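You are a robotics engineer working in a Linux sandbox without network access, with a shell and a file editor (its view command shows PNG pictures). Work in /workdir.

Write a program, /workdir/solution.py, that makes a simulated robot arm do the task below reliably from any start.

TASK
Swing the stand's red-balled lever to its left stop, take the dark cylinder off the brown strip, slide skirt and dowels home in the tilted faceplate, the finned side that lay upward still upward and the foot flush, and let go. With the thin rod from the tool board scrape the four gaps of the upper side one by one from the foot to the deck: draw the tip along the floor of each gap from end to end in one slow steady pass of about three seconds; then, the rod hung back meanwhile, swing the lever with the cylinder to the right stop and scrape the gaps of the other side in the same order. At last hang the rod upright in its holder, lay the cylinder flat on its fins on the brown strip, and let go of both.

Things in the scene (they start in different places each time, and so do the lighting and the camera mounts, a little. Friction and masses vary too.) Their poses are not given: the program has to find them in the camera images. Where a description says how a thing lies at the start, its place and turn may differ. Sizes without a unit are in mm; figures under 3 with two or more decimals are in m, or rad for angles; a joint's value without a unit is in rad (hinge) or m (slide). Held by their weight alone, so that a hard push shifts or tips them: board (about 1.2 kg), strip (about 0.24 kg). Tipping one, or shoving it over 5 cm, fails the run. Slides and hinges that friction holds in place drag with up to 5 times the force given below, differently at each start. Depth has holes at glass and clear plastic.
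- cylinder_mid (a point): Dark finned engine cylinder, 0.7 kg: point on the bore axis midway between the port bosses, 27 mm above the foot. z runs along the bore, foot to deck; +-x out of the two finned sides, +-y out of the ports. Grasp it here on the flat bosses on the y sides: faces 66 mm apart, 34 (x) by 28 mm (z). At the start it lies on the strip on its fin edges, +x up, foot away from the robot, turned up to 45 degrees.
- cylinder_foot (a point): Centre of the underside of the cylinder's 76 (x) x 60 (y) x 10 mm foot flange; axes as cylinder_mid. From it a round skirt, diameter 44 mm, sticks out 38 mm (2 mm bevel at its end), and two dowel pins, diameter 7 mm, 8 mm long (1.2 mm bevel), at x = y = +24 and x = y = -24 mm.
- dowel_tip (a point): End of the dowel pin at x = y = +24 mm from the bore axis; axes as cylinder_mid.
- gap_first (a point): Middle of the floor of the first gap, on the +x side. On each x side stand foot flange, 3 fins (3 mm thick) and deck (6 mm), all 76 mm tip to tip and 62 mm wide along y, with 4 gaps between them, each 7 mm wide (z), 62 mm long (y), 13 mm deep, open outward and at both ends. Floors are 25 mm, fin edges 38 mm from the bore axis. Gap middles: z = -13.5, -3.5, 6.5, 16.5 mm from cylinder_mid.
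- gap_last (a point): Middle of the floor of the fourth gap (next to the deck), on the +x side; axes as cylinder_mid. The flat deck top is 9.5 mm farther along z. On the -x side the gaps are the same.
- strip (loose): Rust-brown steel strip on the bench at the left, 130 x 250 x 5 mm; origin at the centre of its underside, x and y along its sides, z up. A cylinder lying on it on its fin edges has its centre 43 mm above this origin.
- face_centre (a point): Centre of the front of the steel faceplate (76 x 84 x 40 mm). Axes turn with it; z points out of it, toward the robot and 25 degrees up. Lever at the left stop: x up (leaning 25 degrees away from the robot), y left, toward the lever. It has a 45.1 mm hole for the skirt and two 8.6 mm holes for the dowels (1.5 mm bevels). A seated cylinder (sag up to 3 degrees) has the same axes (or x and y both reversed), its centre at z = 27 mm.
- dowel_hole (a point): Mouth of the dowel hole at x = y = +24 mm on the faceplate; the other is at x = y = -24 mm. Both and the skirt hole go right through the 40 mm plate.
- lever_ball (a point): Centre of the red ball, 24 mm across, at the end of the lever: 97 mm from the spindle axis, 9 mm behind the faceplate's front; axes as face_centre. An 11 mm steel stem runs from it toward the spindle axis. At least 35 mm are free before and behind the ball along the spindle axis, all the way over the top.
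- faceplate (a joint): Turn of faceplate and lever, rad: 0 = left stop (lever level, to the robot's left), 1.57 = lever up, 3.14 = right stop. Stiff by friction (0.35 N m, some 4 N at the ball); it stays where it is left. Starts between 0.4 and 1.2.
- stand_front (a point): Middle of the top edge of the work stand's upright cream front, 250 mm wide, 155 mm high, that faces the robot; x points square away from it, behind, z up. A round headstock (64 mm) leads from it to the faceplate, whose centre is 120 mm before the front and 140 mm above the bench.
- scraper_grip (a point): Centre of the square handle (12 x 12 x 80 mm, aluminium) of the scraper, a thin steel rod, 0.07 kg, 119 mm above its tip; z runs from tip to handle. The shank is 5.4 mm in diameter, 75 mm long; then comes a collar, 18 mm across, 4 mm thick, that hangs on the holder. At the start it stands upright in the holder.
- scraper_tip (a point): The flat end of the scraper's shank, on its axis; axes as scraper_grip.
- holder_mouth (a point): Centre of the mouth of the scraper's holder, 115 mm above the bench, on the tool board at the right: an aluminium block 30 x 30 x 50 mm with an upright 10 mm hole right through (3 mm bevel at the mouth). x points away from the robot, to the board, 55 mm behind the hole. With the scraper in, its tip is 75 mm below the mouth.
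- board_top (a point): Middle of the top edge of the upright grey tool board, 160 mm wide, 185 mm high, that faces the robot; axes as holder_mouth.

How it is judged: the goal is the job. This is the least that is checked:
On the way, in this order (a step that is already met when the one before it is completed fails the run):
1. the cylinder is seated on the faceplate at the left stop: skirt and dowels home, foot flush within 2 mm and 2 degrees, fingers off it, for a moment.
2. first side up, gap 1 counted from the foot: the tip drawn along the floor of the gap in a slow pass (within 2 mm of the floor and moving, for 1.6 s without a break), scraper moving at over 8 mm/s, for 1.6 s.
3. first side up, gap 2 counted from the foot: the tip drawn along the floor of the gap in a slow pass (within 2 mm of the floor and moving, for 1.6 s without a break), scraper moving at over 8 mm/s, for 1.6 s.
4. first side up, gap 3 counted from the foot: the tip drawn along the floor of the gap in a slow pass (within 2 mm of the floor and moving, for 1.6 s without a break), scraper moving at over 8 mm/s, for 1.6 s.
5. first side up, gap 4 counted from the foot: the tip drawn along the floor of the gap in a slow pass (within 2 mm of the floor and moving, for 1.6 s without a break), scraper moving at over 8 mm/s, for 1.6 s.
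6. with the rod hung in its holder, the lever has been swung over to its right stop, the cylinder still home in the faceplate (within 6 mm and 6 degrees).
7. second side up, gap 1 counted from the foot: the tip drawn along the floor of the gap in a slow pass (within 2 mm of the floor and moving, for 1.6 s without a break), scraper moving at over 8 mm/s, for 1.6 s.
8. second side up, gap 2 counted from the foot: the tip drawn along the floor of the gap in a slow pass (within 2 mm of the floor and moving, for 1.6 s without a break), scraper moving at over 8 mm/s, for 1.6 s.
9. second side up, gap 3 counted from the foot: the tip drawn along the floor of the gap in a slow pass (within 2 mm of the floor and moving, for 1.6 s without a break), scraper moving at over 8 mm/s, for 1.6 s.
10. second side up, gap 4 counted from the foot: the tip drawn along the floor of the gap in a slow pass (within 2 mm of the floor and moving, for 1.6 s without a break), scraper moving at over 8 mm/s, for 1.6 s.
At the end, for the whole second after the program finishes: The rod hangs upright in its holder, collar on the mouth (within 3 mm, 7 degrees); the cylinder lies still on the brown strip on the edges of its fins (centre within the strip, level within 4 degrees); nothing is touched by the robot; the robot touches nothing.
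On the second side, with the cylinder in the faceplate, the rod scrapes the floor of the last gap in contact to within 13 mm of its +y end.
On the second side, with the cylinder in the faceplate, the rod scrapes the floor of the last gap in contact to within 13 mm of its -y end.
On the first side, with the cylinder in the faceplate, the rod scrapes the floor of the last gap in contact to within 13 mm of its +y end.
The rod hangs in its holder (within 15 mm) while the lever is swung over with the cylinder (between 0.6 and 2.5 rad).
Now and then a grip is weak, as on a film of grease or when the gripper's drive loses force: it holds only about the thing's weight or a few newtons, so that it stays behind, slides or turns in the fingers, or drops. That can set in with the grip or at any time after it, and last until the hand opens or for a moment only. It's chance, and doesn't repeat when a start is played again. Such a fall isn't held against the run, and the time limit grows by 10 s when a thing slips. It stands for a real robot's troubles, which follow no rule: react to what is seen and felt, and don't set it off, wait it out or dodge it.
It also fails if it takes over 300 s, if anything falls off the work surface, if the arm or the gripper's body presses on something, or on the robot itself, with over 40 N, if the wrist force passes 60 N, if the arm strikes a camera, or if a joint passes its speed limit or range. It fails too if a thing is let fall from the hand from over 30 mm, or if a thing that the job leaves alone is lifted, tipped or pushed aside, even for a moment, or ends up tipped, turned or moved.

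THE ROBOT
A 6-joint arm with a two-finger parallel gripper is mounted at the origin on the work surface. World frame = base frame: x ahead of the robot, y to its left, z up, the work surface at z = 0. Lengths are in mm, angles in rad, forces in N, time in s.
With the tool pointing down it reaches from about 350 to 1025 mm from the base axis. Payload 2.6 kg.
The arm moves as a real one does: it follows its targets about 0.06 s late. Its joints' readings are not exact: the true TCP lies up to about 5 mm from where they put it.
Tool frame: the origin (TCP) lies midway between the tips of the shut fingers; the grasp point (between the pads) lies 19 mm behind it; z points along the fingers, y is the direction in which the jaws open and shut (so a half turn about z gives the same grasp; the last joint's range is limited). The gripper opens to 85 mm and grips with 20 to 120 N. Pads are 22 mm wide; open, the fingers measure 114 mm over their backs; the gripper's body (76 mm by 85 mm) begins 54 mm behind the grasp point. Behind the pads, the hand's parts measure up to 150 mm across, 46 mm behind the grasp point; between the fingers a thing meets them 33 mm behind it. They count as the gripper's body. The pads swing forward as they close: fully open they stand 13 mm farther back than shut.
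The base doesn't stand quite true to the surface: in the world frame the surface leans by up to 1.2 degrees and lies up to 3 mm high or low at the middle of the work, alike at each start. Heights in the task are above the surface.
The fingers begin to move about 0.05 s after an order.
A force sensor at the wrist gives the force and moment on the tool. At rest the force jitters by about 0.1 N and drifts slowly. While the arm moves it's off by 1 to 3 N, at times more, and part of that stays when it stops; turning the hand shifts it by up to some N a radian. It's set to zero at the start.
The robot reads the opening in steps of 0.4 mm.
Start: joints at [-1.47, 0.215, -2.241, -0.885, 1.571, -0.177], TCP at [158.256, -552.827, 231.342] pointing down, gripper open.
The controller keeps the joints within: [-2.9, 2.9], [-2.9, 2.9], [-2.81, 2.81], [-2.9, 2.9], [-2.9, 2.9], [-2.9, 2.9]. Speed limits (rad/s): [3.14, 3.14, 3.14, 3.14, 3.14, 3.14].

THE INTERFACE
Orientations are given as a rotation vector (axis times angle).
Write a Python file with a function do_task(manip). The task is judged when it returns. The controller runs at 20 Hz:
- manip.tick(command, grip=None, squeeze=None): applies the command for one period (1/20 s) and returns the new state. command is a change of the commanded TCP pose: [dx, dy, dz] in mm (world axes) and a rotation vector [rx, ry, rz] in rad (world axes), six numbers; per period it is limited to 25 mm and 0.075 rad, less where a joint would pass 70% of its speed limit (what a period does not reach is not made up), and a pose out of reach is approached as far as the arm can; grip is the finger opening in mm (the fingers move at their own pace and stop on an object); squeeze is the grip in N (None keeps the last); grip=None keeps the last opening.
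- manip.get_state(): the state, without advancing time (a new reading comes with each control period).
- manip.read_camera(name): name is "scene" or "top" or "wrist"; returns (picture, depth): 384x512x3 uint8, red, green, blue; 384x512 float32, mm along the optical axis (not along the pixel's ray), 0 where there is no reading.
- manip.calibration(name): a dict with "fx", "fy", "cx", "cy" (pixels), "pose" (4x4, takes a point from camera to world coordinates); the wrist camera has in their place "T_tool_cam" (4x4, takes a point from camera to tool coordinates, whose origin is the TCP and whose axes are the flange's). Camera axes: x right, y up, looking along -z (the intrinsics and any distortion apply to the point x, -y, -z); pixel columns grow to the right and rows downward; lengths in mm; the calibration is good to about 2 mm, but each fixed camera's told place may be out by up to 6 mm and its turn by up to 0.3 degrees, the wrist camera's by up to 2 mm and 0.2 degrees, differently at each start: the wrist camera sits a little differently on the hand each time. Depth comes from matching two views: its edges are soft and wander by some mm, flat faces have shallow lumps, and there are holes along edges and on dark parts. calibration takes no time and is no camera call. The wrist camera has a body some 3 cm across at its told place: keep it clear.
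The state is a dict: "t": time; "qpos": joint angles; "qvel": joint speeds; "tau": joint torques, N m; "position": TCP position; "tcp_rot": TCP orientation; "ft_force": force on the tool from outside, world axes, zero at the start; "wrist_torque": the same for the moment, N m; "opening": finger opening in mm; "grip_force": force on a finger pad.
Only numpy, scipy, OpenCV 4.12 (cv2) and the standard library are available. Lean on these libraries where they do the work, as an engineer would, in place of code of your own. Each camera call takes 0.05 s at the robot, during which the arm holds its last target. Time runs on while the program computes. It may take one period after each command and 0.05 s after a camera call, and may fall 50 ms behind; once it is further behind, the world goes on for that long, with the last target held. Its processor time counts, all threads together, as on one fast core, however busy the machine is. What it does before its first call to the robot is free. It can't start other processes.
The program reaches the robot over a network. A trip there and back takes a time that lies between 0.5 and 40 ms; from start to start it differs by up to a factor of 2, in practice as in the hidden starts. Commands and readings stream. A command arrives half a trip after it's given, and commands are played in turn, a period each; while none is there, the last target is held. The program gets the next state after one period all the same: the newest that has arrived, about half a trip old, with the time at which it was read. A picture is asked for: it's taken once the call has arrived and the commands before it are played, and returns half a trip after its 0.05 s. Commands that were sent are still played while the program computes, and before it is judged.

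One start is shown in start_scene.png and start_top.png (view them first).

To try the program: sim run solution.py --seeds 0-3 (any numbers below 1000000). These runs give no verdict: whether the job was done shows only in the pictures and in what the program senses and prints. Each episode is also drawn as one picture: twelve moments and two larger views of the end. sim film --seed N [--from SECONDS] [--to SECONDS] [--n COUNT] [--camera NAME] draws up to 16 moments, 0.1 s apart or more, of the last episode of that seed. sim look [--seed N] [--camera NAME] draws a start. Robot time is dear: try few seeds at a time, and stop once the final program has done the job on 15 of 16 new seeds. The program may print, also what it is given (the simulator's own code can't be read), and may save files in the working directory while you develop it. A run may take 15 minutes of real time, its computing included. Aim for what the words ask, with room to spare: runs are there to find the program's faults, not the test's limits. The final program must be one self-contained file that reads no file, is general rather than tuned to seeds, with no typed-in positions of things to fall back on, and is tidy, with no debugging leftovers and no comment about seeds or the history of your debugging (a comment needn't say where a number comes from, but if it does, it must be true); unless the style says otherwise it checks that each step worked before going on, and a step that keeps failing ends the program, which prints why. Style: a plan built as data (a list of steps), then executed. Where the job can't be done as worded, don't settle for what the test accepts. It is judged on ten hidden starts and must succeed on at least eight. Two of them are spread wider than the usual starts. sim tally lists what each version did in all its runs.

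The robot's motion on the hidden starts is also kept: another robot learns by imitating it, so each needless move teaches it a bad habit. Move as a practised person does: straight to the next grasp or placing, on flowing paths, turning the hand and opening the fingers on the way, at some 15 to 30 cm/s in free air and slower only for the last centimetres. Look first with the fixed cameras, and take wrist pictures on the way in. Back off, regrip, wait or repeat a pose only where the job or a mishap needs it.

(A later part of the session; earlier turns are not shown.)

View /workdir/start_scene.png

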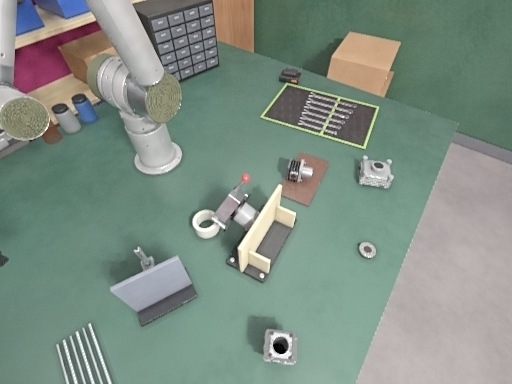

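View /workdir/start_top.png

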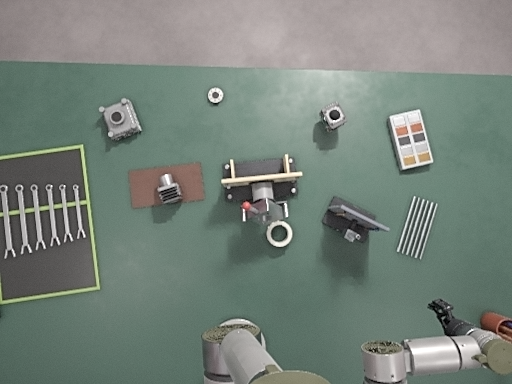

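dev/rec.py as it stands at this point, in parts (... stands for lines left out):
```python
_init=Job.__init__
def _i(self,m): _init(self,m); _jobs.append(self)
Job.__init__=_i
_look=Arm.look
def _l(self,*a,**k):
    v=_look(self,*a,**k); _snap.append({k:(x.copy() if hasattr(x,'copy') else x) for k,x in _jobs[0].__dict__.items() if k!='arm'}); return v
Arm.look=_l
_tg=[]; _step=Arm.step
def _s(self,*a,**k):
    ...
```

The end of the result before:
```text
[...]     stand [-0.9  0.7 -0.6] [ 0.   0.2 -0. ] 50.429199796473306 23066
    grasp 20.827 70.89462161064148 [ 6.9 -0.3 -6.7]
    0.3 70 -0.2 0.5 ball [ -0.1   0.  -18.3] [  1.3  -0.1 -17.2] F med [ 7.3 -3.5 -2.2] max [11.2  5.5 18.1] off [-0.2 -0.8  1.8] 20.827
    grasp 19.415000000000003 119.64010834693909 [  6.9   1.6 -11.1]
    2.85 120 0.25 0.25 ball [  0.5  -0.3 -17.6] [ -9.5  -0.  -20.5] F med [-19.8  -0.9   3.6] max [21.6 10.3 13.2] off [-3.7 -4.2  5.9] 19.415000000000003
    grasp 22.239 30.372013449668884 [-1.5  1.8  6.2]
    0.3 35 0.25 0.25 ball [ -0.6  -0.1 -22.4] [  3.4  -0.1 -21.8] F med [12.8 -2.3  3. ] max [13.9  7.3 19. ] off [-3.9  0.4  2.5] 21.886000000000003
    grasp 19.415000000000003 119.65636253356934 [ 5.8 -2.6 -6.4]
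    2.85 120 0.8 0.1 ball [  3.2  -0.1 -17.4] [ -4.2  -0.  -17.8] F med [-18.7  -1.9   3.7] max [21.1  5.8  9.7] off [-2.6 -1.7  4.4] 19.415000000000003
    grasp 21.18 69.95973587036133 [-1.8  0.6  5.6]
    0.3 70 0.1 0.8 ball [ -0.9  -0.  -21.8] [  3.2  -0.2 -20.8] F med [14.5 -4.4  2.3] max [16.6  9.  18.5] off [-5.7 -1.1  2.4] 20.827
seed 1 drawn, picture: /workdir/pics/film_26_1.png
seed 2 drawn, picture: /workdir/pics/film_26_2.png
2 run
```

```bash
cd /workdir/dev; cat > t1.py <<'E'
import sys,pickle; sys.path.insert(0,'/workdir')
from solution import *
from v import load
np.set_printoptions(precision=1,suppress=True,linewidth=220)
def fingers(p,d,c):
    v=View(p,d,c,c['T_tool_cam']); P=v.cloud[v.valid&(v.depth<200)]
    P=P[(P[:,2]>-38)&(P[:,2]<-12)&(abs(P[:,0]-11)<6)&(abs(P[:,1])<70)]
    o=[]
    for s in (1,-1):
        Q=P[P[:,1]*s>0]; x=np.percentile(Q[:,0],70); Q=Q[Q[:,0]>x-1.5]; o.append((x,np.median(Q[:,1]),np.mean(Q[:,1]),len(Q)))
    o=np.array(o); return o[:,0],o[:,1].mean().round(2),o[:,2].mean().round(2),o[:,3]
for k in range(12):
    (p,d),c=load(k)['wrist']; print(k,fingers(p,d,c))
for key in ('62672','40664'):
  r=pickle.load(open('../data/r%s.pkl'%key,'rb'))
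  for n,(p,d),c,s in r['pics'][1:]: print(key,s['opening'],fingers(p,d,c))
r=pickle.load(open('../data/r62672.pkl','rb'))
n,(p,d),c,s=r['pics'][6]; v=View(p,d,c,pose(s['position'],s['tcp_rot'])@c['T_tool_cam']); C=r['snap'][6]['cylinder']
Q=to_local(C,v.cloud[v.valid]); Q=Q[(abs(Q)<[60,45,45]).all(1)]
print([ (z,round(np.median(Q[(abs(Q[:,2]-z)<.6)&(abs(Q[:,1])<15),0]),1)) for z in range(-40,32) if ((abs(Q[:,2]-z)<.6)&(abs(Q[:,1])<15)).any()])
for z0 in (-13.5,-3.5,1.5,6.5,16.5):
  print(z0,np.array([np.median(Q[m,0]) if (m:=(abs(Q[:,2]-z0)<1.3)&(abs(Q[:,1]-y)<1)).any() else 0 for y in range(-36,38,2)]))
n,(p,d),c,s=r['pics'][4]; v=View(p,d,c,pose(s['position'],s['tcp_rot'])@c['T_tool_cam']); H=r['snap'][5]['holder']
Q=to_local(H,v.surface(H[:3,3],130)); print('mouth',np.median(Q[(abs(Q[:,:2])<14).all(1)&(abs(Q[:,2])<6),2]),'top',np.percentile(Q[(abs(Q[:,:2])<9).all(1)&(Q[:,2]>75),2],[30,50,70,90]),'board top',np.median(Q[(abs(Q[:,0]-60)<4)&(Q[:,2]>62),2]), np.percentile(Q[(abs(Q[:,0]-60)<14)&(Q[:,2]>66),0],[2,98]))
E
python3 t1.py | sed 's/np.float64//g'
```

```text
0 (array([9.6, 9.2]), (0.33), (0.33), array([308., 302.]))
1 (array([9.6, 9.4]), (-1.42), (-1.55), array([311., 304.]))
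2 (array([10.8, 10.5]), (-0.11), (-0.12), array([300., 312.]))
3 (array([10.7, 10.3]), (-0.26), (-0.34), array([320., 346.]))
4 (array([8.8, 8.9]), (0.04), (-0.0), array([325., 337.]))
5 (array([11.6, 11.5]), (0.19), (0.19), array([339., 333.]))
6 (array([10.8, 10.3]), (0.61), (0.57), array([264., 303.]))
7 (array([10.3, 10.3]), (-0.69), (-0.77), array([269., 321.]))
8 (array([10.6, 10.2]), (-0.73), (-0.79), array([312., 326.]))
9 (array([10.6, 10.5]), (0.74), (0.68), array([306., 313.]))
10 (array([9.3, 9. ]), (-1.58), (-1.6), array([321., 339.]))
11 (array([9. , 8.9]), (0.31), (0.3), array([311., 355.]))
62672 45.89 (array([9.7, 9.5]), (-1.49), (-1.48), array([378., 400.]))
62672 85.07300000000001 (array([9.5, 9.5]), (-1.52), (-1.6), array([318., 330.]))
62672 63.54 (array([10.1,  9.6]), (-2.0), (-1.53), array([386., 208.]))
62672 85.07300000000001 (array([9.5, 9.3]), (-1.48), (-1.56), array([319., 331.]))
62672 10.59 (array([9.4, 9.3]), (-1.55), (-1.55), array([375., 421.]))
62672 10.59 (array([9.5, 9.1]), (-1.52), (-1.57), array([376., 417.]))
40664 45.89 (array([9.5, 9.3]), (0.62), (0.56), array([394., 415.]))
[(-40, (37.9)), (-39, (37.9)), (-38, (37.9)), (-37, (37.8)), (-36, (38.1)), (-35, (38.0)), (-34, (37.8)), (-33, (37.7)), (-32, (37.4)), (-31, (36.5)), (-30, (35.3)), (-29, (36.1)), (-28, (36.8)), (-27, (37.2)), (-26, (37.4)), (-25, (37.3)), (-24, (37.2)), (-23, (36.9)), (-22, (37.2)), (-21, (37.1)), (-20, (36.7)), (-19, (32.7)), (-18, (26.1)), (-17, (24.1)), (-16, (23.9)), (-15, (24.1)), (-14, (24.4)), (-13, (28.0)), (-12, (34.0)), (-11, (36.0)), (-10, (33.6)), (-9, (26.9)), (-8, (24.2)), (-7, (23.7)), (-6, (24.0)), (-5, (23.6)), (-4, (25.0)), (-3, (28.6)), (-2, (34.2)), (-1, (35.7)), (0, (33.7)), (1, (27.6)), (2, (25.3)), (3, (23.9)), (4, (23.6)), (5, (23.4)), (6, (23.6)), (7, (23.5)), (8, (28.1)), (9, (34.3)), (10, (34.8)), (11, (30.1)), (12, (24.8)), (13, (23.4)), (14, (23.3)), (15, (23.5)), (16, (23.9)), (17, (25.9)), (18, (32.1)), (19, (35.4)), (20, (36.1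)), (21, (36.3)), (22, (35.6)), (23, (33.7)), (24, (26.9)), (25, (9.3)), (26, (8.1)), (27, (-3.0)), (28, (-14.8))]
-13.5 [ 0.   0.   8.4 18.3 18.9 21.7 25.8 29.7 28.4 27.3 25.5 24.3 25.  25.5 26.9 30.4 26.2 29.  28.3 25.4 26.1 24.  24.7 25.8 26.5 25.4 25.1 24.6 24.3 28.2 47.7 26.3 40.3 25.1 27.5  0.  47.5]
-3.5 [ 0.   0.  13.8 18.6 17.  18.2 23.1 24.4 24.7 23.7 23.7 24.8 24.4 24.9 25.4 26.1 25.2 25.5 26.8 28.5 29.3 30.5 30.6 31.6 26.5 27.7 26.9 25.  23.6 25.1 24.6 23.9 18.  17.9 15.9  0.   6.4]
1.5 [ 0.   0.  13.2 16.9 15.9 21.5 26.9 27.3 29.2 29.9 30.5 29.9 31.2 31.  28.2 28.3 26.3 27.2 27.2 26.1 25.  25.1 27.  25.8 26.  28.4 30.1 30.7 30.5 29.2 29.6 29.2 29.7 22.7  0.   0.   0. ]
6.5 [ 0.   0.   8.4 16.2 17.4 17.1 23.1 23.5 23.5 23.4 23.7 23.7 24.1 24.  23.5 23.9 24.  24.4 24.5 26.  23.1 23.8 24.3 22.9 23.6 24.1 22.9 23.6 24.3 24.6 24.7 21.9 18.6 16.8 15.1  0.   0. ]
16.5 [ 0.   0.   0.  -5.6 -1.6 -1.4  6.4 22.8 23.1 24.  24.  23.5 24.1 23.9 24.2 23.7 23.7 24.5 24.2 24.8 24.7 25.6 24.9 24.  24.6 24.4 24.6 25.6 24.5 27.8 24.1 25.2 17.5  0.   0.   0.   0. ]
mouth 0.03822496727131268 top [82.8 83.9 86.2 88. ] board top 69.97906879365604 [58.3 65.8]
```

```bash
cd /workdir; python3 - <<'E'
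s=open('solution.py').read()
def rep(a,b):
    global s
    assert a in s,a
    s=s.replace(a,b)
def between(a,b,new):
    global s
    i=s.index(a); j=s.index(b,i); s=s[:i]+new+s[j:]
rep("HANDLE_TOP = 84.0 ","HANDLE_TOP = 88.0 ")
rep("TURN_RATE = 1.0 ","TURN_RATE = 1.15")
between("def cylinder_shape","def holder_shape",'''def cylinder_outline(P):
    """The cylinder with its gaps filled in, for coarse fits."""
    return np.minimum(box(P, (0, 0, -0.5), (38, 31, 26.5)), pin(P, (0, 0, -46), 22, 19))


def cylinder_shape(P):
    fin = np.c_[P[:, :2], P[:, 2] - np.clip(np.round((P[:, 2] - 1.5) / 10), -1, 1) * 10]
    return np.minimum.reduce([box(P, (0, 0, -22), (38, 30, 5)), box(fin, (0, 0, 1.5), (38, 31, 1.5)),
                              box(P, (0, 0, 23), (38, 31, 3)), box(P, (0, 0, 0), (25, 25, 24)),
                              box(P, (0, 0, 0), (17, 33, 14)), pin(P, (0, 0, -46), 22, 19)])


''')
rep("box(P, (60, 0, -15), (5, 80, 85))","box(P, (61, 0, -15), (6, 80, 85))")
between("def handle_shape","def fit(",'''def rod_shape(P):
    """In the rod's frame, whose origin is the underside of the collar."""
    return np.minimum.reduce([box(P, (0, 0, 44), (6, 6, 40)), pin(P, (0, 0, 86), 4.5, 2), pin(P, (0, 0, 2), 9, 2),
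                              pin(P, (0, 0, -SHANK / 2), 2.7, SHANK / 2)])


''')
between("    def brightness(","    def is_red",'''    def sample(self, image, points):
        """Values of an image of this view at a 2-D array of world points."""
        q = to_local(self.camera, points)
        pixels = (self.centre + self.focal * q[..., :2] / -q[..., 2:]).astype(np.float32)
        return cv2.remap(image.astype(np.float32), pixels, None, cv2.INTER_LINEAR)

''')
rep("def lever_angle(",'''def finger_middle(view):
    """Where a wrist view, placed in the tool frame, puts the middle between the fingers."""
    P = view.cloud[view.valid & (view.depth < 200)]
    P = P[(np.abs(P - (11, 0, -25)) < (6, 70, 13)).all(axis=1)]
    sides = [P[P[:, 1] > 0], P[P[:, 1] < 0]]
    if min(map(len, sides)) < 100:
        return 0.0
    return np.mean([Q[Q[:, 0] > np.percentile(Q[:, 0], 70) - 1.5, 1].mean() for Q in sides])


def gap_shift(view, image, cylinder, rows, span, reach):
    """How far along the bore the pattern of fins (high in the image) and gaps (low) lies from where expected."""
    z = np.arange(*span, 0.1)
    lands = (np.abs(z[:, None] - GAPS).min(axis=1) > 3.5) & (z < 26)
    margin = round(reach / 0.1)
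    y, z = np.meshgrid(np.arange(*rows), span[0] + 0.1 * np.arange(-margin, len(z) + margin), indexing="ij")
    profile = view.sample(image, to_world(cylinder, np.dstack([np.full(z.shape, FIN_EDGE - 2), y, z]))).mean(axis=0)
    match = cv2.matchTemplate(profile[None], lands.astype(np.float32)[None], cv2.TM_CCOEFF_NORMED)[0]
    return 0.1 * (match.argmax() - margin), match.max()


def shank_shift(view, rod):
    """How far along the rod's y axis the two edges of its shank lie from where expected."""
    z, y = np.meshgrid(np.arange(-SHANK + 3, -SHANK + 30, 1.5), np.arange(-50, 51) * 0.1, indexing="ij")
    strip = view.sample(view.picture, to_world(rod, np.dstack([np.zeros(z.shape), y, z])))
    edges = np.linalg.norm(strip[:, 10:] - strip[:, :-10], axis=2)
    both = np.sqrt(edges[:, :-54] * edges[:, 54:]).mean(axis=0)
    return 0.1 * (both.argmax() - len(both) // 2), both.max()


def lever_angle(''')
rep("SERVO_HOLD_FORCE = 5.0 ","SERVO_HOLD_FORCE = 4.0 ")
rep("        self.zero = np.zeros(3)\n","        self.zero = np.zeros(3)\n        self.mount = None\n")
between("    def look(","    def path(",'''    def look(self, name):
        calibration = self.manip.calibration(name)
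        return View(*self.manip.read_camera(name), calibration, calibration["pose"])

    def glance(self):
        """A wrist view, placed by the hand's measured pose. The first one centres the camera on the fingers."""
        picture, depth = self.manip.read_camera("wrist")
        calibration = self.manip.calibration("wrist")
        self.state = self.manip.get_state()
        if self.mount is None:
            told = calibration["T_tool_cam"]
            self.mount = shifted(told, -finger_middle(View(picture, depth, calibration, told)) * Y)
        return View(picture, depth, calibration, self.measured() @ self.mount)

    def inspect(self):
        self.settle()
        return self.glance()

''')
rep("grip=None, watch=None):","grip=None, grip_after=0.0, watch=None):")
rep('''        for T in self.path(legs, blend):
            self.step(T, grip)''','''        for i, T in enumerate(self.path(legs, blend)):
            self.step(T, grip if i * DT >= grip_after else None)''')
rep("order = width + 8","order = width + 6")
rep('''        self.rod = None
''','')
rep('view = self.arm.look("top")','view = self.arm.look("top")')
rep("np.abs(cylinder_shape(to_local(T, points))).mean())","np.abs(cylinder_outline(to_local(T, points))).mean())")
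rep("return fit(cylinder_shape, points, best, (3, 10, 10, 0.2, 0, 0))[0]","return fit(cylinder_outline, points, best, (0, 10, 10, 0.2, 0, 0))[0]")
between("    def see_cylinder(","Step = namedtuple",'''    def see_cylinder(self, view, guess, spread):
        points = view.surface(guess[:3, 3], 90)
        points = points[to_local(self.bench, points)[:, 2] > 12]
        T = fit(cylinder_outline, points, guess, spread, gates=(12,), count=500)[0]
        T, _, found = fit(cylinder_shape, points, T, spread, gates=(4, 2.5), count=700)
        print("cyl", (inverse(guess) @ T)[:3, 3], np.degrees(rotvec_of(inverse(guess) @ T)), found)
        if found < 1500:
            raise StepFailed("the cylinder is not where it should be")
        return T

    def see_gaps(self, view):
        """The seated cylinder, +x up, with its gaps placed to a fraction of a millimetre."""
        guess = self.cylinder
        relief = np.where(view.valid, np.clip(to_local(guess, view.cloud)[..., 0], FLOOR, FIN_EDGE), FLOOR)
        shift, match = gap_shift(view, relief, guess, (-18, 18), (-24, 34), 9)
        if match < 0.6:
            raise StepFailed("the gaps are not to be seen")
        T = guess @ pose(shift * Z)
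        points = view.surface(T[:3, 3], 70)
        points = points[(np.abs(to_local(T, points) - (30, 0, 2)) < (12, 40, 28)).all(axis=1)]
        T, _, found = fit(cylinder_shape, points, T, (3, 3, 1, 0.01, 0.03, 0.04), gates=(5, 3))
        (left, a), (right, b) = (gap_shift(view, view.green, T, rows, (-19, 22), 1.5) for rows in ((0, 20), (-20, 0)))
        print("gaps", round(shift, 1), round(match, 2), (inverse(guess) @ T)[:3, 3], np.degrees(rotvec_of(inverse(guess) @ T)), found, np.array([left, right, a, b]))
        if min(a, b) > 0.7:
            T = T @ pose((left + right) / 2 * Z)
        return T

    def see_held_rod(self, view):
        hand = self.arm.measured()
        guess = hand @ self.held
        points = view.surface(guess[:3, 3], 90)
        points = points[(np.abs(to_local(hand, points) - (0, 0, 70)) < (60, 12, 68)).all(axis=1)]
        rod, _, found = fit(rod_shape, points, guess, (3, 0, 3, 0, 0.05, 0), gates=(8, 3))
        shift, strength = shank_shift(view, rod)
        print("held rod", (inverse(guess) @ rod)[:3, 3], np.degrees(rotvec_of(inverse(guess) @ rod)), found, round(shift, 1), round(strength))
        if found < 150:
            raise StepFailed("the rod is not in the hand")
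        return inverse(hand) @ rod, shift

    def see_hanging_rod(self, view):
        """The rod in its holder, turned as near to the way the hand likes to take it as its square handle allows."""
        base = self.hanging()
        points = view.surface(base[:3, 3], 100)
        points = points[to_local(base, points)[:, 2] > 10]
        fits = [fit(rod_shape, points, base @ turn(a * Z), (3, 3, 0, 0, 0, 0.5), gates=(6, 2), count=300) for a in (-0.4, 0.4)]
        rod, _, found = max(fits, key=lambda f: f[2])
        spin = rotvec_of(inverse(base) @ rod)[2]
        print("rod", (inverse(base) @ rod)[:3, 3], np.degrees(spin), found)
        if found < 100:
            raise StepFailed("the rod is not in its holder")
        return rod @ turn((wrap(spin, np.pi / 2) - spin) * Z)

    # -- ways around the stand

    def detour(self, start, end, y, axis, least):
        """The hand's pose where its straight way passes y of the faceplate, moved out along an axis if need be."""
        a, b = to_local(self.face, start[:3, 3]), to_local(self.face, end[:3, 3])
        share = np.clip((y - a[1]) / (b[1] - a[1]), 0.05, 0.95)
        point = a + share * (b - a)
        point[axis] = max(point[axis], least)
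        T = turn(share * rotvec_of(end @ inverse(start))) @ start
        T[:3, 3] = to_world(self.face, point)
        return T

    def raised(self, height):
        """The hand drawn back along its fingers until the TCP is so high above the bench."""
        T = self.arm.target
        return T @ pose((0, 0, min(0, (height - to_local(self.bench, T[:3, 3])[2]) / (T[:3, 2] @ self.up))))

    # -- the lever

    def ball_grasp(self, lever):
        """The hand on the ball, leaning left to keep its body away from the tool board."""
        return self.face @ pose(to_world(turn(-lever * Z), BALL), 0.25 * Z) @ JAWS_ALONG_BORE @ pose((0, 0, 16))

    def first_look(self):
        arm = self.arm
        ball = to_world(turn(-self.lever * Z), BALL)
        spot = self.face @ pose(ball + (35, -5, 70)) @ JAWS_ALONG_BORE @ turn(0.25 * X)
        spot[2, 3] = max(spot[2, 3], self.holder[2, 3] + HANDLE_TOP + 40)
        rising = self.detour(arm.target, spot, to_local(self.face, self.holder[:3, 3])[1] - 120, 0, -np.inf)
        rising[2, 3] = spot[2, 3]
        arm.move((rising, FAST), (spot, FAST), blend=0.7, grip=44)
        view = arm.inspect()
        bench = bench_frame(view.cloud[view.valid & (view.depth < 600)])
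        level = bench @ inverse(self.bench)
        self.bench, self.face = bench, level @ self.face
        rough = self.face[:3, 3]
        self.see_stand(view, first=True)
        error = self.face[:3, 3] - rough
        level = shifted(level, error - (error @ self.up) * self.up)
        print("level", level[:3, 3])
        self.holder, self.strip, self.cylinder = level @ self.holder, level @ self.strip, level @ self.cylinder

    def swing_lever(self, stop):
        arm = self.arm
        way = np.sign(stop - self.lever)
        # The ball creeps across the pads as it turns between them, so it starts off their middle.
        grasp = self.ball_grasp(self.lever) @ pose((-2.5 * way, 0, 0))
        if stop == RIGHT:
            clear, hover = self.raised(220), grasp @ pose((0, 0, -70))
            legs = [(clear, CARRY), (self.detour(clear, hover, -30, 0, 70), FAST), (hover, FAST)]
        else:
            legs = [(grasp @ pose((0, 0, -50)), CARRY)]
        arm.move(*legs, (grasp, NEAR), grip=44)
        arm.settle()
        if not arm.grasp(24, 45):
            raise StepFailed("the ball is not in the fingers")
        offset = arm.target[:3, 3] - self.ball_grasp(self.lever)[:3, 3]
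        angle, speed, drag = self.lever, 0.0, []
        while True:
            to_go = way * (stop - angle) * BALL[1]
            speed = min(speed + 15, 150, np.sqrt(15 ** 2 + 500 * max(to_go - 1, 0)))
            angle += way * speed * DT / BALL[1]
            plate = plate_frame(self.face, angle)
            offset += arm.give(plate[:3, 1:3].T, gain=0.04)
            arm.step(shifted(self.ball_grasp(angle), offset))
            resisting = -way * arm.force @ plate[:3, 0]
            if to_go > 2:
                drag.append(resisting)
            elif resisting > np.median(drag[-8:] or [15]) + 5:
                break
            if to_go < -16 or arm.opening < 17 or np.linalg.norm(arm.force) > 42:
                raise StepFailed("the lever did not come to its stop")
        print("lever", np.array([to_go, resisting, np.median(drag[-8:]), arm.opening]), offset)
        self.lever = stop
        arm.release(44)

    # -- the cylinder

    def pick_cylinder(self):
        arm = self.arm
        hover = self.cylinder @ CYLINDER_GRASP @ pose((0, 0, -80))
        arm.move((arm.target @ pose((0, 0, -45)), CARRY), (hover, FAST), grip=85, grip_after=0.4)
        self.cylinder = self.see_cylinder(arm.inspect(), self.cylinder, (4, 10, 10, 0.15, 0, 0))
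        self.grasp_cylinder()

    def grasp_cylinder(self):
        arm = self.arm
        grasp = self.cylinder @ CYLINDER_GRASP
        arm.move((grasp @ pose((0, 0, -52)), NEAR), (grasp, NEAR), blend=0.4)
        arm.settle()
        if not arm.grasp(66, 110):
            raise StepFailed("the cylinder is not in the fingers")
        self.held = inverse(CYLINDER_GRASP)

    def before_hole(self, clearance):
        """The hand's pose with the held cylinder on the spindle axis, so far short of home."""
        return plate_frame(self.face, self.lever) @ pose((0, 0, clearance)) @ SEATED @ inverse(self.held)

    def see_held_cylinder(self, view):
        hand = self.arm.measured()
        self.held = inverse(hand) @ self.see_cylinder(view, hand @ self.held, (4, 1, 4, 0.005, 0.1, 0.005))

    def seat_cylinder(self):
        arm = self.arm
        ready = self.before_hole(SKIRT + 12)
        lifted = shifted(arm.target, 60 * self.up)
        arm.move((lifted, CARRY), (self.detour(lifted, ready, 175, 2, 92), CARRY), (ready, CARRY), blend=0.6)
        view = arm.inspect()
        self.see_held_cylinder(view)
        self.see_stand(view)
        arm.move((self.before_hole(SKIRT + 3), 60), blend=0.25)
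        axes = self.face[:3, :3].T
        out, offset = SKIRT + 3, np.zeros(3)
        for _ in range(160):
            push = arm.force @ axes[2]
            speed = 18 if out > SKIRT - 4 else 45 if out > 11 else 20 if out > 2 else 10
            out -= DT * speed * np.clip(1 - push / 14, -0.3, 1)
            offset += arm.give(axes[:2], gain=0.03)
            arm.step(shifted(self.before_hole(out), offset))
            actual = to_local(self.face, (arm.measured() @ self.held)[:3, 3])[2] - 27
            if push > 9 and actual < 3.5:
                break
        else:
            raise StepFailed("the cylinder does not go home")
        print("seated", np.array([out, actual]), axes @ offset, axes @ arm.force)
        self.cylinder = arm.measured() @ self.held
        self.held = None
        arm.release(85)

    def pull_cylinder(self):
        arm = self.arm
        clear, hover = self.raised(220), self.cylinder @ CYLINDER_GRASP @ pose((0, 0, -80))
        arm.move((clear, CARRY), (self.detour(clear, hover, -90, 0, 65), FAST), (hover, FAST), grip=85, grip_after=0.5)
        self.cylinder = self.see_cylinder(arm.inspect(), self.cylinder, (3, 3, 3, 0.01, 0.02, 0.02))
        self.grasp_cylinder()
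        axes = self.face[:3, :3].T
        arm.zero -= 6.9 * Z
        out, speed = 0, 0
        while out < SKIRT + 6:
            speed = min(speed + 10, 70)
            out += speed * DT
            arm.step(shifted(arm.target, speed * DT * axes[2] + arm.give(axes[:2])))

    def lay_cylinder(self):
        arm = self.arm
        lying = self.strip @ pose((0, 0, 43), heading(-self.face[:3, 2]) * Z) @ LYING
        clear, hover = shifted(arm.target, 12 * self.face[:3, 2]), shifted(lying @ inverse(self.held), 45 * self.up)
        arm.move((clear, NEAR), (self.detour(clear, hover, 175, 2, 92), CARRY), (hover, CARRY))
        self.see_held_cylinder(arm.inspect())
        arm.move((shifted(lying @ inverse(self.held), 4 * self.up), NEAR), blend=0.35)
        for _ in range(40):
            arm.step(shifted(arm.target, -15 * DT * self.up))
            if arm.force @ self.up > 5:
                break
        else:
            raise StepFailed("the cylinder does not meet the strip")
        print("laid", _)
        arm.release(85)
        arm.move((arm.target @ pose((0, 0, -85)), CARRY))
        self.see_cylinder(arm.inspect(), lying, (4, 6, 6, 0.1, 0.05, 0.05))

    # -- the rod

    def hanging(self):
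        """The rod in its holder, turned so that the hand need not spin on its way to the gaps."""
        return self.holder @ turn((heading(-self.face[:3, 1]) - heading(self.holder[:3, 0])) * Z)

    def over_holder(self, rod):
        """A rod pose above the holder from which the way to the cylinder is free of the board."""
        past_board = heading(to_local(self.holder, self.cylinder[:3, 3])) > np.radians(80)
        return shifted(rod, (SHANK + (35 if past_board else 95)) * self.up)

    def take_rod(self):
        arm = self.arm
        hover = self.hanging() @ pose((0, 0, HANDLE_TOP + 22)) @ HAND_DOWN
        arm.move((self.raised(220), CARRY), (hover, FAST), grip=36, grip_after=0.6)
        view = arm.inspect()
        holder, _, found = fit(holder_shape, view.surface(self.holder[:3, 3], 130), self.holder,
                               (10, 10, 6, 0, 0, 0.05), gates=(14, 6, 3), count=600)
        print("holder", (inverse(self.holder) @ holder)[:3, 3], np.degrees(rotvec_of(inverse(self.holder) @ holder)), found)
        self.holder = holder
        grasp = self.see_hanging_rod(view) @ ROD_GRASP
        arm.move((grasp @ pose((0, 0, -42)), NEAR), (grasp, NEAR), blend=0.4)
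        arm.settle()
        if not arm.grasp(12, 90):
            raise StepFailed("the rod is not in the fingers")
        self.held = inverse(ROD_GRASP)

    def tip_at(self, x, y, z):
        """The hand's pose that puts the rod's tip at a point of the cylinder."""
        return self.cylinder @ pose((x, y, z)) @ JAWS_ALONG_BORE @ pose(-to_world(self.held, (0, 0, -SHANK)))

    def aim_rod(self):
        arm = self.arm
        out = self.over_holder(arm.target)
        hover = self.tip_at(FIN_EDGE + 14, OUTSIDE, GAPS[0])
        arm.move((out, 170), (self.detour(out, hover, -55, 0, FIN_EDGE + 18 + SHANK + 44), CARRY), (hover, CARRY))
        view = arm.inspect()
        held, shift = self.see_held_rod(view)
        self.held = held @ pose(shift * Y)
        self.cylinder = self.see_gaps(view)
        self.tip = None

    def scrape(self, gap):
        arm = self.arm
        axes = self.cylinder[:3, :3].T
        way = -1 if gap % 2 == 0 else 1
        x, y, z = FLOOR + (1.5 if gap else 3), -way * OUTSIDE, GAPS[gap]
        arm.move((self.tip_at(x, y, z), 60), blend=0.25)
        arm.tare()
        log = []
        while way * y < -FLOOR_END:
            y += way * 30 * DT
            z += arm.give(axes[2], slack=1) @ axes[2]
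            arm.step(self.tip_at(x, y, z))
        while arm.force @ axes[0] < 2.5 and x > FLOOR - 5:
            x -= 10 * DT
            arm.step(self.tip_at(x, y, z))
        touch = to_local(self.cylinder, to_world(arm.measured() @ self.held, (0, 0, -SHANK)))
        while way * y < OUTSIDE:
            y += way * 18 * DT
            f = axes @ arm.force
            if way * y < FLOOR_END:
                x += np.clip(0.02 * (f[0] - 5.5), -0.3, 0.3)
            z += arm.give(axes[2], slack=1) @ axes[2]
            arm.step(self.tip_at(x, y, z))
            log.append(np.r_[to_local(self.cylinder, to_world(arm.measured() @ self.held, (0, 0, -SHANK))), f])
        log = np.array(log)
        on = log[log[:, 3] > 1.5]
        mid = log[np.abs(log[:, 1]) < 22]
        print("gap", gap, "touch", touch - (0, 0, GAPS[gap]), "to", on[-1, :3] - (0, 0, GAPS[gap]), "F", mid[:, 3:].mean(0), mid[:, 3].min().round(1), mid[:, 3].max().round(1))
        self.cylinder = self.cylinder @ pose((touch[0] - FLOOR, 0, 0))

    def hang_rod(self):
        arm = self.arm
        rod = self.hanging()
        home = rod @ inverse(self.held)
        clear, over = arm.target @ pose((0, 0, -35)), self.over_holder(home)
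        arm.move((clear, NEAR), (self.detour(clear, over, -55, 0, FIN_EDGE + 18 + SHANK + 44), CARRY), (over, CARRY),
                 (shifted(home, (SHANK - 8) * self.up), 70), (shifted(home, 2 * self.up), NEAR))
        arm.tare()
        for _ in range(20):
            arm.step(shifted(arm.target, -12 * DT * self.up))
            if arm.force @ self.up > 2.5:
                break
        print("hung", arm.measured()[:3, 3] - home[:3, 3], arm.force)
        arm.release(36)
        self.held = None


''')
rep("ROD_GRASP_HEIGHT = 44.0                   # of the TCP above the mouth","ROD_GRASP = pose((0, 0, 44)) @ HAND_DOWN\nOUTSIDE, FLOOR_END = 37.0, 25.0")
open('solution.py','w').write(s)
r=open('dev/rec.py').read()
r=r.replace("_look=Arm.look","_look=Arm.glance").replace("Arm.look=_l","Arm.glance=_l")
open('dev/rec.py','w').write(r)
E
bash dev/go.sh 0-3
```

```text
seed 0: ran (25.83 s, 0.53 s of it while the program computed)
  peaks (forces smoothed over 0.04 s; joint_speed as a share of its limit): {'wrist_N': 23.79, 'joint_speed': 0.37}
  printed:
    0.0 survey the bench
    0.0 look at the stand
    stand [-0.89 -0.67  0.19] [0.45 0.11 0.  ] 59.88683909630671 19451
    level [ 1.12 -4.72 -9.29]
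    3.7 swing the lever left
    grasp 21.533 45.37749230861664 [0.04 0.66 1.06]
    lever [-7.65 19.67 13.72 21.53] [-2.49 -0.91  1.93]
    7.8 pick up the cylinder
    cyl [-1.26  2.18  5.05] [-2.34 -0.   -0.  ] 6915
    grasp 63.89300000000001 102.19107985496521 [-4.48 -2.3  15.72]
    12.6 seat the cylinder
    cyl [14.14 -0.35 17.45] [0.03 2.   0.05] 3835
    stand [ 0.43 -2.13  0.72] [0.01 0.   0.  ] -0.0666391418003221 30012
    seated [0.47 2.21] [ 0.07  0.   -0.  ] [ 4.8   0.1  15.63]
    17.2 take the rod for the first side
    holder [-6.06  1.62  0.87] [0.   0.   0.02] 2590
    rod [ 0.78  3.88 -0.  ] -36.83517586742106 292
    grasp 10.59 87.9056704044342 [-0.06 -0.    1.87]
    22.0 bring the rod to the first side
    held rod [0.24 0.   0.8 ] [0.   0.28 0.  ] 356 0.7 74
    Stopped at 'bring the rod to the first side': the gaps are not to be seen
    record 40664
seed 1: ran (95.55 s, 1.19 s of it while the program computed)
  peaks (forces smoothed over 0.04 s; joint_speed as a share of its limit): {'wrist_N': 31.85, 'joint_speed': 0.37}
  printed:
    0.0 survey the bench
    0.0 look at the stand
    stand [-3.06  2.03  0.42] [-0.03  0.09  0.  ] 37.21232477157868 27128
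    level [  7.74 -11.7    4.06]
    3.3 swing the lever left
    grasp 21.533 46.31463825702667 [ 6.45 -0.28 -6.86]
    lever [-6.33 20.17 12.94 21.53] [-1.68 -2.25  1.5 ]
    7.2 pick up the cylinder
    cyl [-1.27 -0.43  4.28] [ 0.31 -0.    0.  ] 7100
    grasp 63.89300000000001 102.25728750228882 [-4.56 -2.08 14.36]
    11.3 seat the cylinder
    cyl [-0.13  0.42  0.5 ] [-0.04  0.81  0.07] 18832
    stand [ 0.45 -1.74  0.35] [-0.    0.01 -0.  ] -0.08543557431917993 31062
    seated [0.   1.16] [ 0.3   0.14 -0.  ] [10.54  5.83 20.8 ]
    16.8 take the rod for the first side
    holder [-2.36 -5.27  2.15] [ 0.   -0.    4.74] 2258
    rod [-0.    1.86  0.  ] -60.74718836685552 319
    grasp 10.59 88.02066564559937 [0.14 0.14 0.88]
    21.3 bring the rod to the first side
    held rod [ 0.53  0.   -0.06] [ 0.   -0.86  0.  ] 349 0.2 85
    gaps 0.0 0.86 [-1.34  2.58 -0.78] [ 0.02 -1.36  0.06] 2202 [0.2  0.3  0.84 0.85]
    24.2 scrape gap 1 of the first side
    gap 0 touch [24.81 24.65 -0.34] to [ 23.99 -35.85   0.22] F [6.21 1.02 0.8 ] 1.5 9.5
    29.2 scrape gap 2 of the first side
    gap 1 touch [ 24.57 -25.69  -0.25] to [23.36 32.62  1.63] F [ 5.88 -1.26  1.57] 5.2 7.5
    33.8 scrape gap 3 of the first side
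    gap 2 touch [24.79 24.5  -0.49] to [ 23.67 -36.05   0.72] F [5.84 1.9  1.59] 5.2 7.2
    38.4 scrape gap 4 of the first side
    gap 3 touch [ 24.72 -25.68  -0.3 ] to [23.2  33.02  1.54] F [ 5.81 -1.49  1.29] 2.2 7.7
    43.0 hang the rod after the first side
    hung [ 0.21  0.1  -0.29] [-0.78  1.19  4.36]
    46.9 swing the lever right
    grasp 21.533 46.13020420074463 [-0.81  2.87  7.84]
    lever [-10.53  24.21  13.94  21.53] [-1.32 -1.1   0.99]
    53.9 take the rod for the second side
    holder [-2.82  1.55  0.18] [ 0.    0.   -2.59] 2360
    rod [3.02 3.19 0.  ] -81.62244494911756 433
    grasp 10.59 87.89092540740967 [0.34 0.12 1.66]
    57.7 bring the rod to the second side
    held rod [0.3  0.   0.02] [-0.   -0.19 -0.  ] 348 0.4 75
    gaps -1.8 0.89 [ 1.7   0.38 -1.3 ] [ 0.39  0.73 -0.48] 2378 [0.4  0.7  0.82 0.82]
    60.5 scrape gap 1 of the second side
    gap 0 touch [25.   24.41 -0.24] to [ 24.19 -35.2   -0.02] F [6.06 0.9  0.77] 3.0 7.1
    65.5 scrape gap 2 of the second side
    gap 1 touch [ 24.66 -25.69  -0.34] to [23.02 33.17  1.47] F [ 5.72 -1.3   0.94] 2.1 7.6
    70.1 scrape gap 3 of the second side
    gap 2 touch [24.32 24.47 -0.49] to [ 23.3  -35.     1.42] F [5.95 1.86 2.31] 4.9 7.5
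    74.7 scrape gap 4 of the second side
    gap 3 touch [ 25.2  -25.85  -0.18] to [21.6  35.14  2.89] F [ 5.33 -1.69  1.57] 2.4 6.0
    79.2 hang the rod after the second side
    hung [ 0.13  0.06 -0.28] [-0.95  1.18  3.73]
    83.1 pull the cylinder out
    cyl [ 0.78  0.67 -9.3 ] [-0.71 -3.33  0.11] 4135
    grasp 63.187000000000005 122.09582090377808 [-7.41 -1.59 24.84]
    88.6 lay the cylinder on the strip
    cyl [-2.74  0.67 12.49] [-0.02  4.05  0.04] 15822
    laid 9
    cyl [-0.86  0.09 -1.04] [ 0.23  0.39 -0.28] 6463
    record 62672
seed 2: ran (94.3 s, 1.11 s of it while the program computed)
  peaks (forces smoothed over 0.04 s; joint_speed as a share of its limit): {'wrist_N': 32.68, 'joint_speed': 0.44}
  printed:
    0.0 survey the bench
    0.0 look at the stand
    stand [-0.84  0.94 -0.54] [ 0.05  0.11 -0.  ] 50.49333467006188 22139
    level [-3.19 -2.37 -2.77]
    3.6 swing the lever left
    grasp 21.533 46.57335162162781 [  7.57   1.25 -10.13]
    lever [-7.75 18.41 13.28 21.53] [-3.04 -2.62  1.65]
    7.8 pick up the cylinder
    cyl [-0.29 -2.69  4.07] [ 1.43 -0.   -0.  ] 7048
    grasp 63.89300000000001 120.15111207962036 [-1.61 -0.83  5.72]
    12.2 seat the cylinder
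    cyl [ 0.49  0.15 -0.4 ] [-0.17  0.5   0.05] 19091
    stand [ 1.53 -2.7   0.94] [-0.   -0.03 -0.  ] -0.19103000279396604 31095
    seated [-0.23  1.23] [ 0.04 -0.    0.  ] [ 3.84 -0.56 15.75]
    17.0 take the rod for the first side
    holder [-5.75 -2.23  2.45] [ 0.  -0.   1.9] 2678
    rod [0.9  3.47 0.  ] -34.48271609469192 307
    grasp 10.943000000000001 79.40393686294556 [-0.61  0.71  2.04]
    21.6 bring the rod to the first side
    held rod [-1.38 -0.   -0.22] [-0.    0.14  0.  ] 368 0.2 26
    gaps 0.1 0.87 [-1.81  4.1  -0.62] [-0.19 -1.67 -0.09] 2213 [-0.2  -0.2   0.87  0.84]
    24.2 scrape gap 1 of the first side
    gap 0 touch [24.89 24.84 -0.43] to [ 23.31 -35.3    1.39] F [6.12 1.42 0.29] 2.9 8.2
    29.2 scrape gap 2 of the first side
    gap 1 touch [ 24.71 -24.87  -0.65] to [22.25 34.41  2.03] F [ 6.12 -1.46  1.08] 4.9 7.5
    33.8 scrape gap 3 of the first side
    gap 2 touch [24.71 24.89 -0.45] to [ 23.49 -35.44   1.09] F [6.21 1.1  0.5 ] 5.5 8.1
    38.4 scrape gap 4 of the first side
    gap 3 touch [ 24.83 -24.96  -0.71] to [22.44 34.35  2.17] F [ 6.24 -2.09  0.88] 5.4 7.5
    43.0 hang the rod after the first side
    hung [ 0.32 -0.27 -0.46] [-2.18  0.8   2.82]
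    46.8 swing the lever right
    grasp 21.533 45.86227476596832 [-5.19 -0.88  6.06]
    lever [-9.75 19.23 14.21 21.53] [-2.29 -1.78  0.46]
    53.8 take the rod for the second side
    holder [-1.23 -0.08 -0.39] [0.   0.   2.23] 2850
    rod [ 0.88  0.38 -0.  ] 2.244269013951886 463
    grasp 10.943000000000001 79.34125542640686 [0.47 0.55 1.22]
    57.6 bring the rod to the second side
    held rod [ 0.13 -0.    0.29] [ 0.   -0.05 -0.  ] 360 0.5 27
    gaps -1.6 0.86 [ 1.55 -0.19 -0.98] [-0.06  0.98 -0.42] 2335 [0.3  0.3  0.85 0.81]
    60.2 scrape gap 1 of the second side
    gap 0 touch [24.8  24.67 -0.6 ] to [ 23.57 -34.7    0.62] F [5.81 1.59 0.42] 3.8 7.5
    65.2 scrape gap 2 of the second side
    gap 1 touch [ 24.53 -24.89  -0.48] to [22.01 34.23  1.74] F [ 5.62 -1.28  1.24] 4.3 6.2
    69.8 scrape gap 3 of the second side
    gap 2 touch [24.6  24.87 -0.38] to [ 23.67 -34.35   0.37] F [5.9  1.29 1.47] 4.7 7.1
    74.4 scrape gap 4 of the second side
    gap 3 touch [ 24.7  -24.94  -0.51] to [23.05 33.48  0.97] F [ 5.13 -1.55  1.65] 2.9 6.3
    79.0 hang the rod after the second side
    hung [ 0.54 -0.38 -0.19] [-0.11  0.05  3.34]
    82.8 pull the cylinder out
    cyl [ 1.36 -0.31 -8.87] [ 0.4  -4.09  0.51] 3977
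    grasp 63.187000000000005 121.3646149635315 [-0.92 -1.03  3.72]
    88.6 lay the cylinder on the strip
    cyl [-1.63  0.28 11.99] [-0.5   3.04  0.01] 16232
    laid 7
    cyl [-0.27  0.47 -0.92] [-0.15  0.12 -0.1 ] 6691
    record 80007
seed 3: ran (98.93 s, 1.12 s of it while the program computed)
  peaks (forces smoothed over 0.04 s; joint_speed as a share of its limit): {'wrist_N': 29.97, 'joint_speed': 0.37}
  printed:
    0.0 survey the bench
    0.0 look at the stand
    stand [-3.43  1.75 -0.63] [ 0.37  0.15 -0.  ] 27.167095910926705 26630
    level [ 5.1   2.53 -1.96]
    3.5 swing the lever left
    grasp 21.533 45.18769562244415 [0.2  0.07 1.71]
    lever [-6.86 24.34 12.94 21.53] [-1.81 -1.58  1.62]
    7.1 pick up the cylinder
    cyl [-1.51 -1.08  8.62] [-6.83  0.    0.  ] 7009
    grasp 63.54 119.9234390258789 [ 0.01 -0.08  6.25]
    11.4 seat the cylinder
    cyl [ 0.46  0.21 -0.58] [-0.11  0.69 -0.  ] 18880
    stand [ 0.56 -1.61 -0.65] [ 0.    0.01 -0.  ] -0.34918894075087864 29942
    seated [-0.09  0.59] [-0.32  0.99 -0.  ] [ 3.4   2.91 14.6 ]
    21.5 take the rod for the first side
    holder [-6.16 -4.14  1.22] [0.  0.  0.1] 2422
    rod [2.55 3.67 0.  ] -66.64587072144825 378
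    grasp 10.59 87.58433103561401 [ 0.04 -0.03  0.09]
    26.0 bring the rod to the first side
    held rod [ 0.21 -0.    0.41] [ 0.    0.46 -0.  ] 328 0.4 22
    gaps 1.6 0.86 [-1.84  3.08  0.79] [ 0.31 -1.76 -0.17] 2169 [0.   0.1  0.79 0.75]
    28.5 scrape gap 1 of the first side
    gap 0 touch [24.9  24.47 -0.53] to [ 22.84 -35.83   0.11] F [4.84 0.96 0.5 ] 1.4 8.0
    33.5 scrape gap 2 of the first side
    gap 1 touch [ 24.85 -25.56  -0.64] to [22.34 34.68  2.05] F [ 5.88 -1.59 -0.33] 2.4 7.3
    38.1 scrape gap 3 of the first side
    gap 2 touch [24.76 24.47 -0.63] to [ 24.68 -34.2   -0.31] F [6.12 2.04 1.22] 5.4 7.3
    42.7 scrape gap 4 of the first side
    gap 3 touch [ 25.11 -25.29  -0.44] to [22.36 34.75  2.44] F [ 6.14 -1.66  0.33] 5.4 7.2
    47.2 hang the rod after the first side
    hung [ 0.48 -0.34  0.25] [-1.33  1.62  3.68]
    50.9 swing the lever right
    grasp 21.533 46.06764256954193 [ 3.22 -0.06 -5.24]
    lever [-11.21  23.17  13.35  21.53] [-5.05 -0.73 -2.44]
    57.7 take the rod for the second side
    holder [-2.3  -0.23  0.42] [-0.    0.    0.28] 2520
    rod [1.77 0.66 0.  ] -1.2749386133097402 414
    grasp 10.59 87.53625154495239 [ 0.46 -1.08  0.17]
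    61.3 bring the rod to the second side
    held rod [ 0.55 -0.   -0.45] [-0.    0.19 -0.  ] 342 0.1 25
    gaps -2.2 0.83 [ 1.36 -0.28 -1.24] [-0.04  1.55 -0.51] 2291 [-0.1   0.    0.79  0.79]
    63.8 scrape gap 1 of the second side
    gap 0 touch [24.61 24.53 -0.36] to [ 23.13 -36.01   0.73] F [5.82 1.49 1.42] 0.7 8.6
    68.8 scrape gap 2 of the second side
    gap 1 touch [ 25.25 -25.32  -0.28] to [21.73 33.67  2.44] F [ 5.54 -1.37  1.36] 4.9 6.0
    73.4 scrape gap 3 of the second side
    gap 2 touch [24.32 24.48 -0.28] to [ 24.6  -34.07  -0.04] F [5.36 1.83 2.06] 3.0 7.2
    78.0 scrape gap 4 of the second side
    gap 3 touch [ 25.26 -25.58  -0.24] to [21.72 33.25  2.83] F [ 4.84 -1.7   2.16] 4.1 5.9
    82.5 hang the rod after the second side
    hung [ 0.55 -0.37 -0.42] [-0.55  0.52  3.12]
    86.2 pull the cylinder out
    cyl [  0.05   1.34 -10.22] [-0.25 -4.48 -0.12] 4148
    grasp 63.89300000000001 91.95777654647827 [-11.23  -1.16  22.22]
    92.7 lay the cylinder on the strip
    cyl [-1.84  0.43 12.82] [-0.13  5.19  0.09] 15831
    laid 9
    cyl [-1.02  0.18 -0.76] [ 0.19  0.33 -0.55] 6397
    record 92411
seed 0 drawn, picture: /workdir/pics/film_30_0.png
seed 1 drawn, picture: /workdir/pics/film_30_1.png
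seed 2 drawn, picture: /workdir/pics/film_30_2.png
seed 3 drawn, picture: /workdir/pics/film_30_3.png
4 run
```

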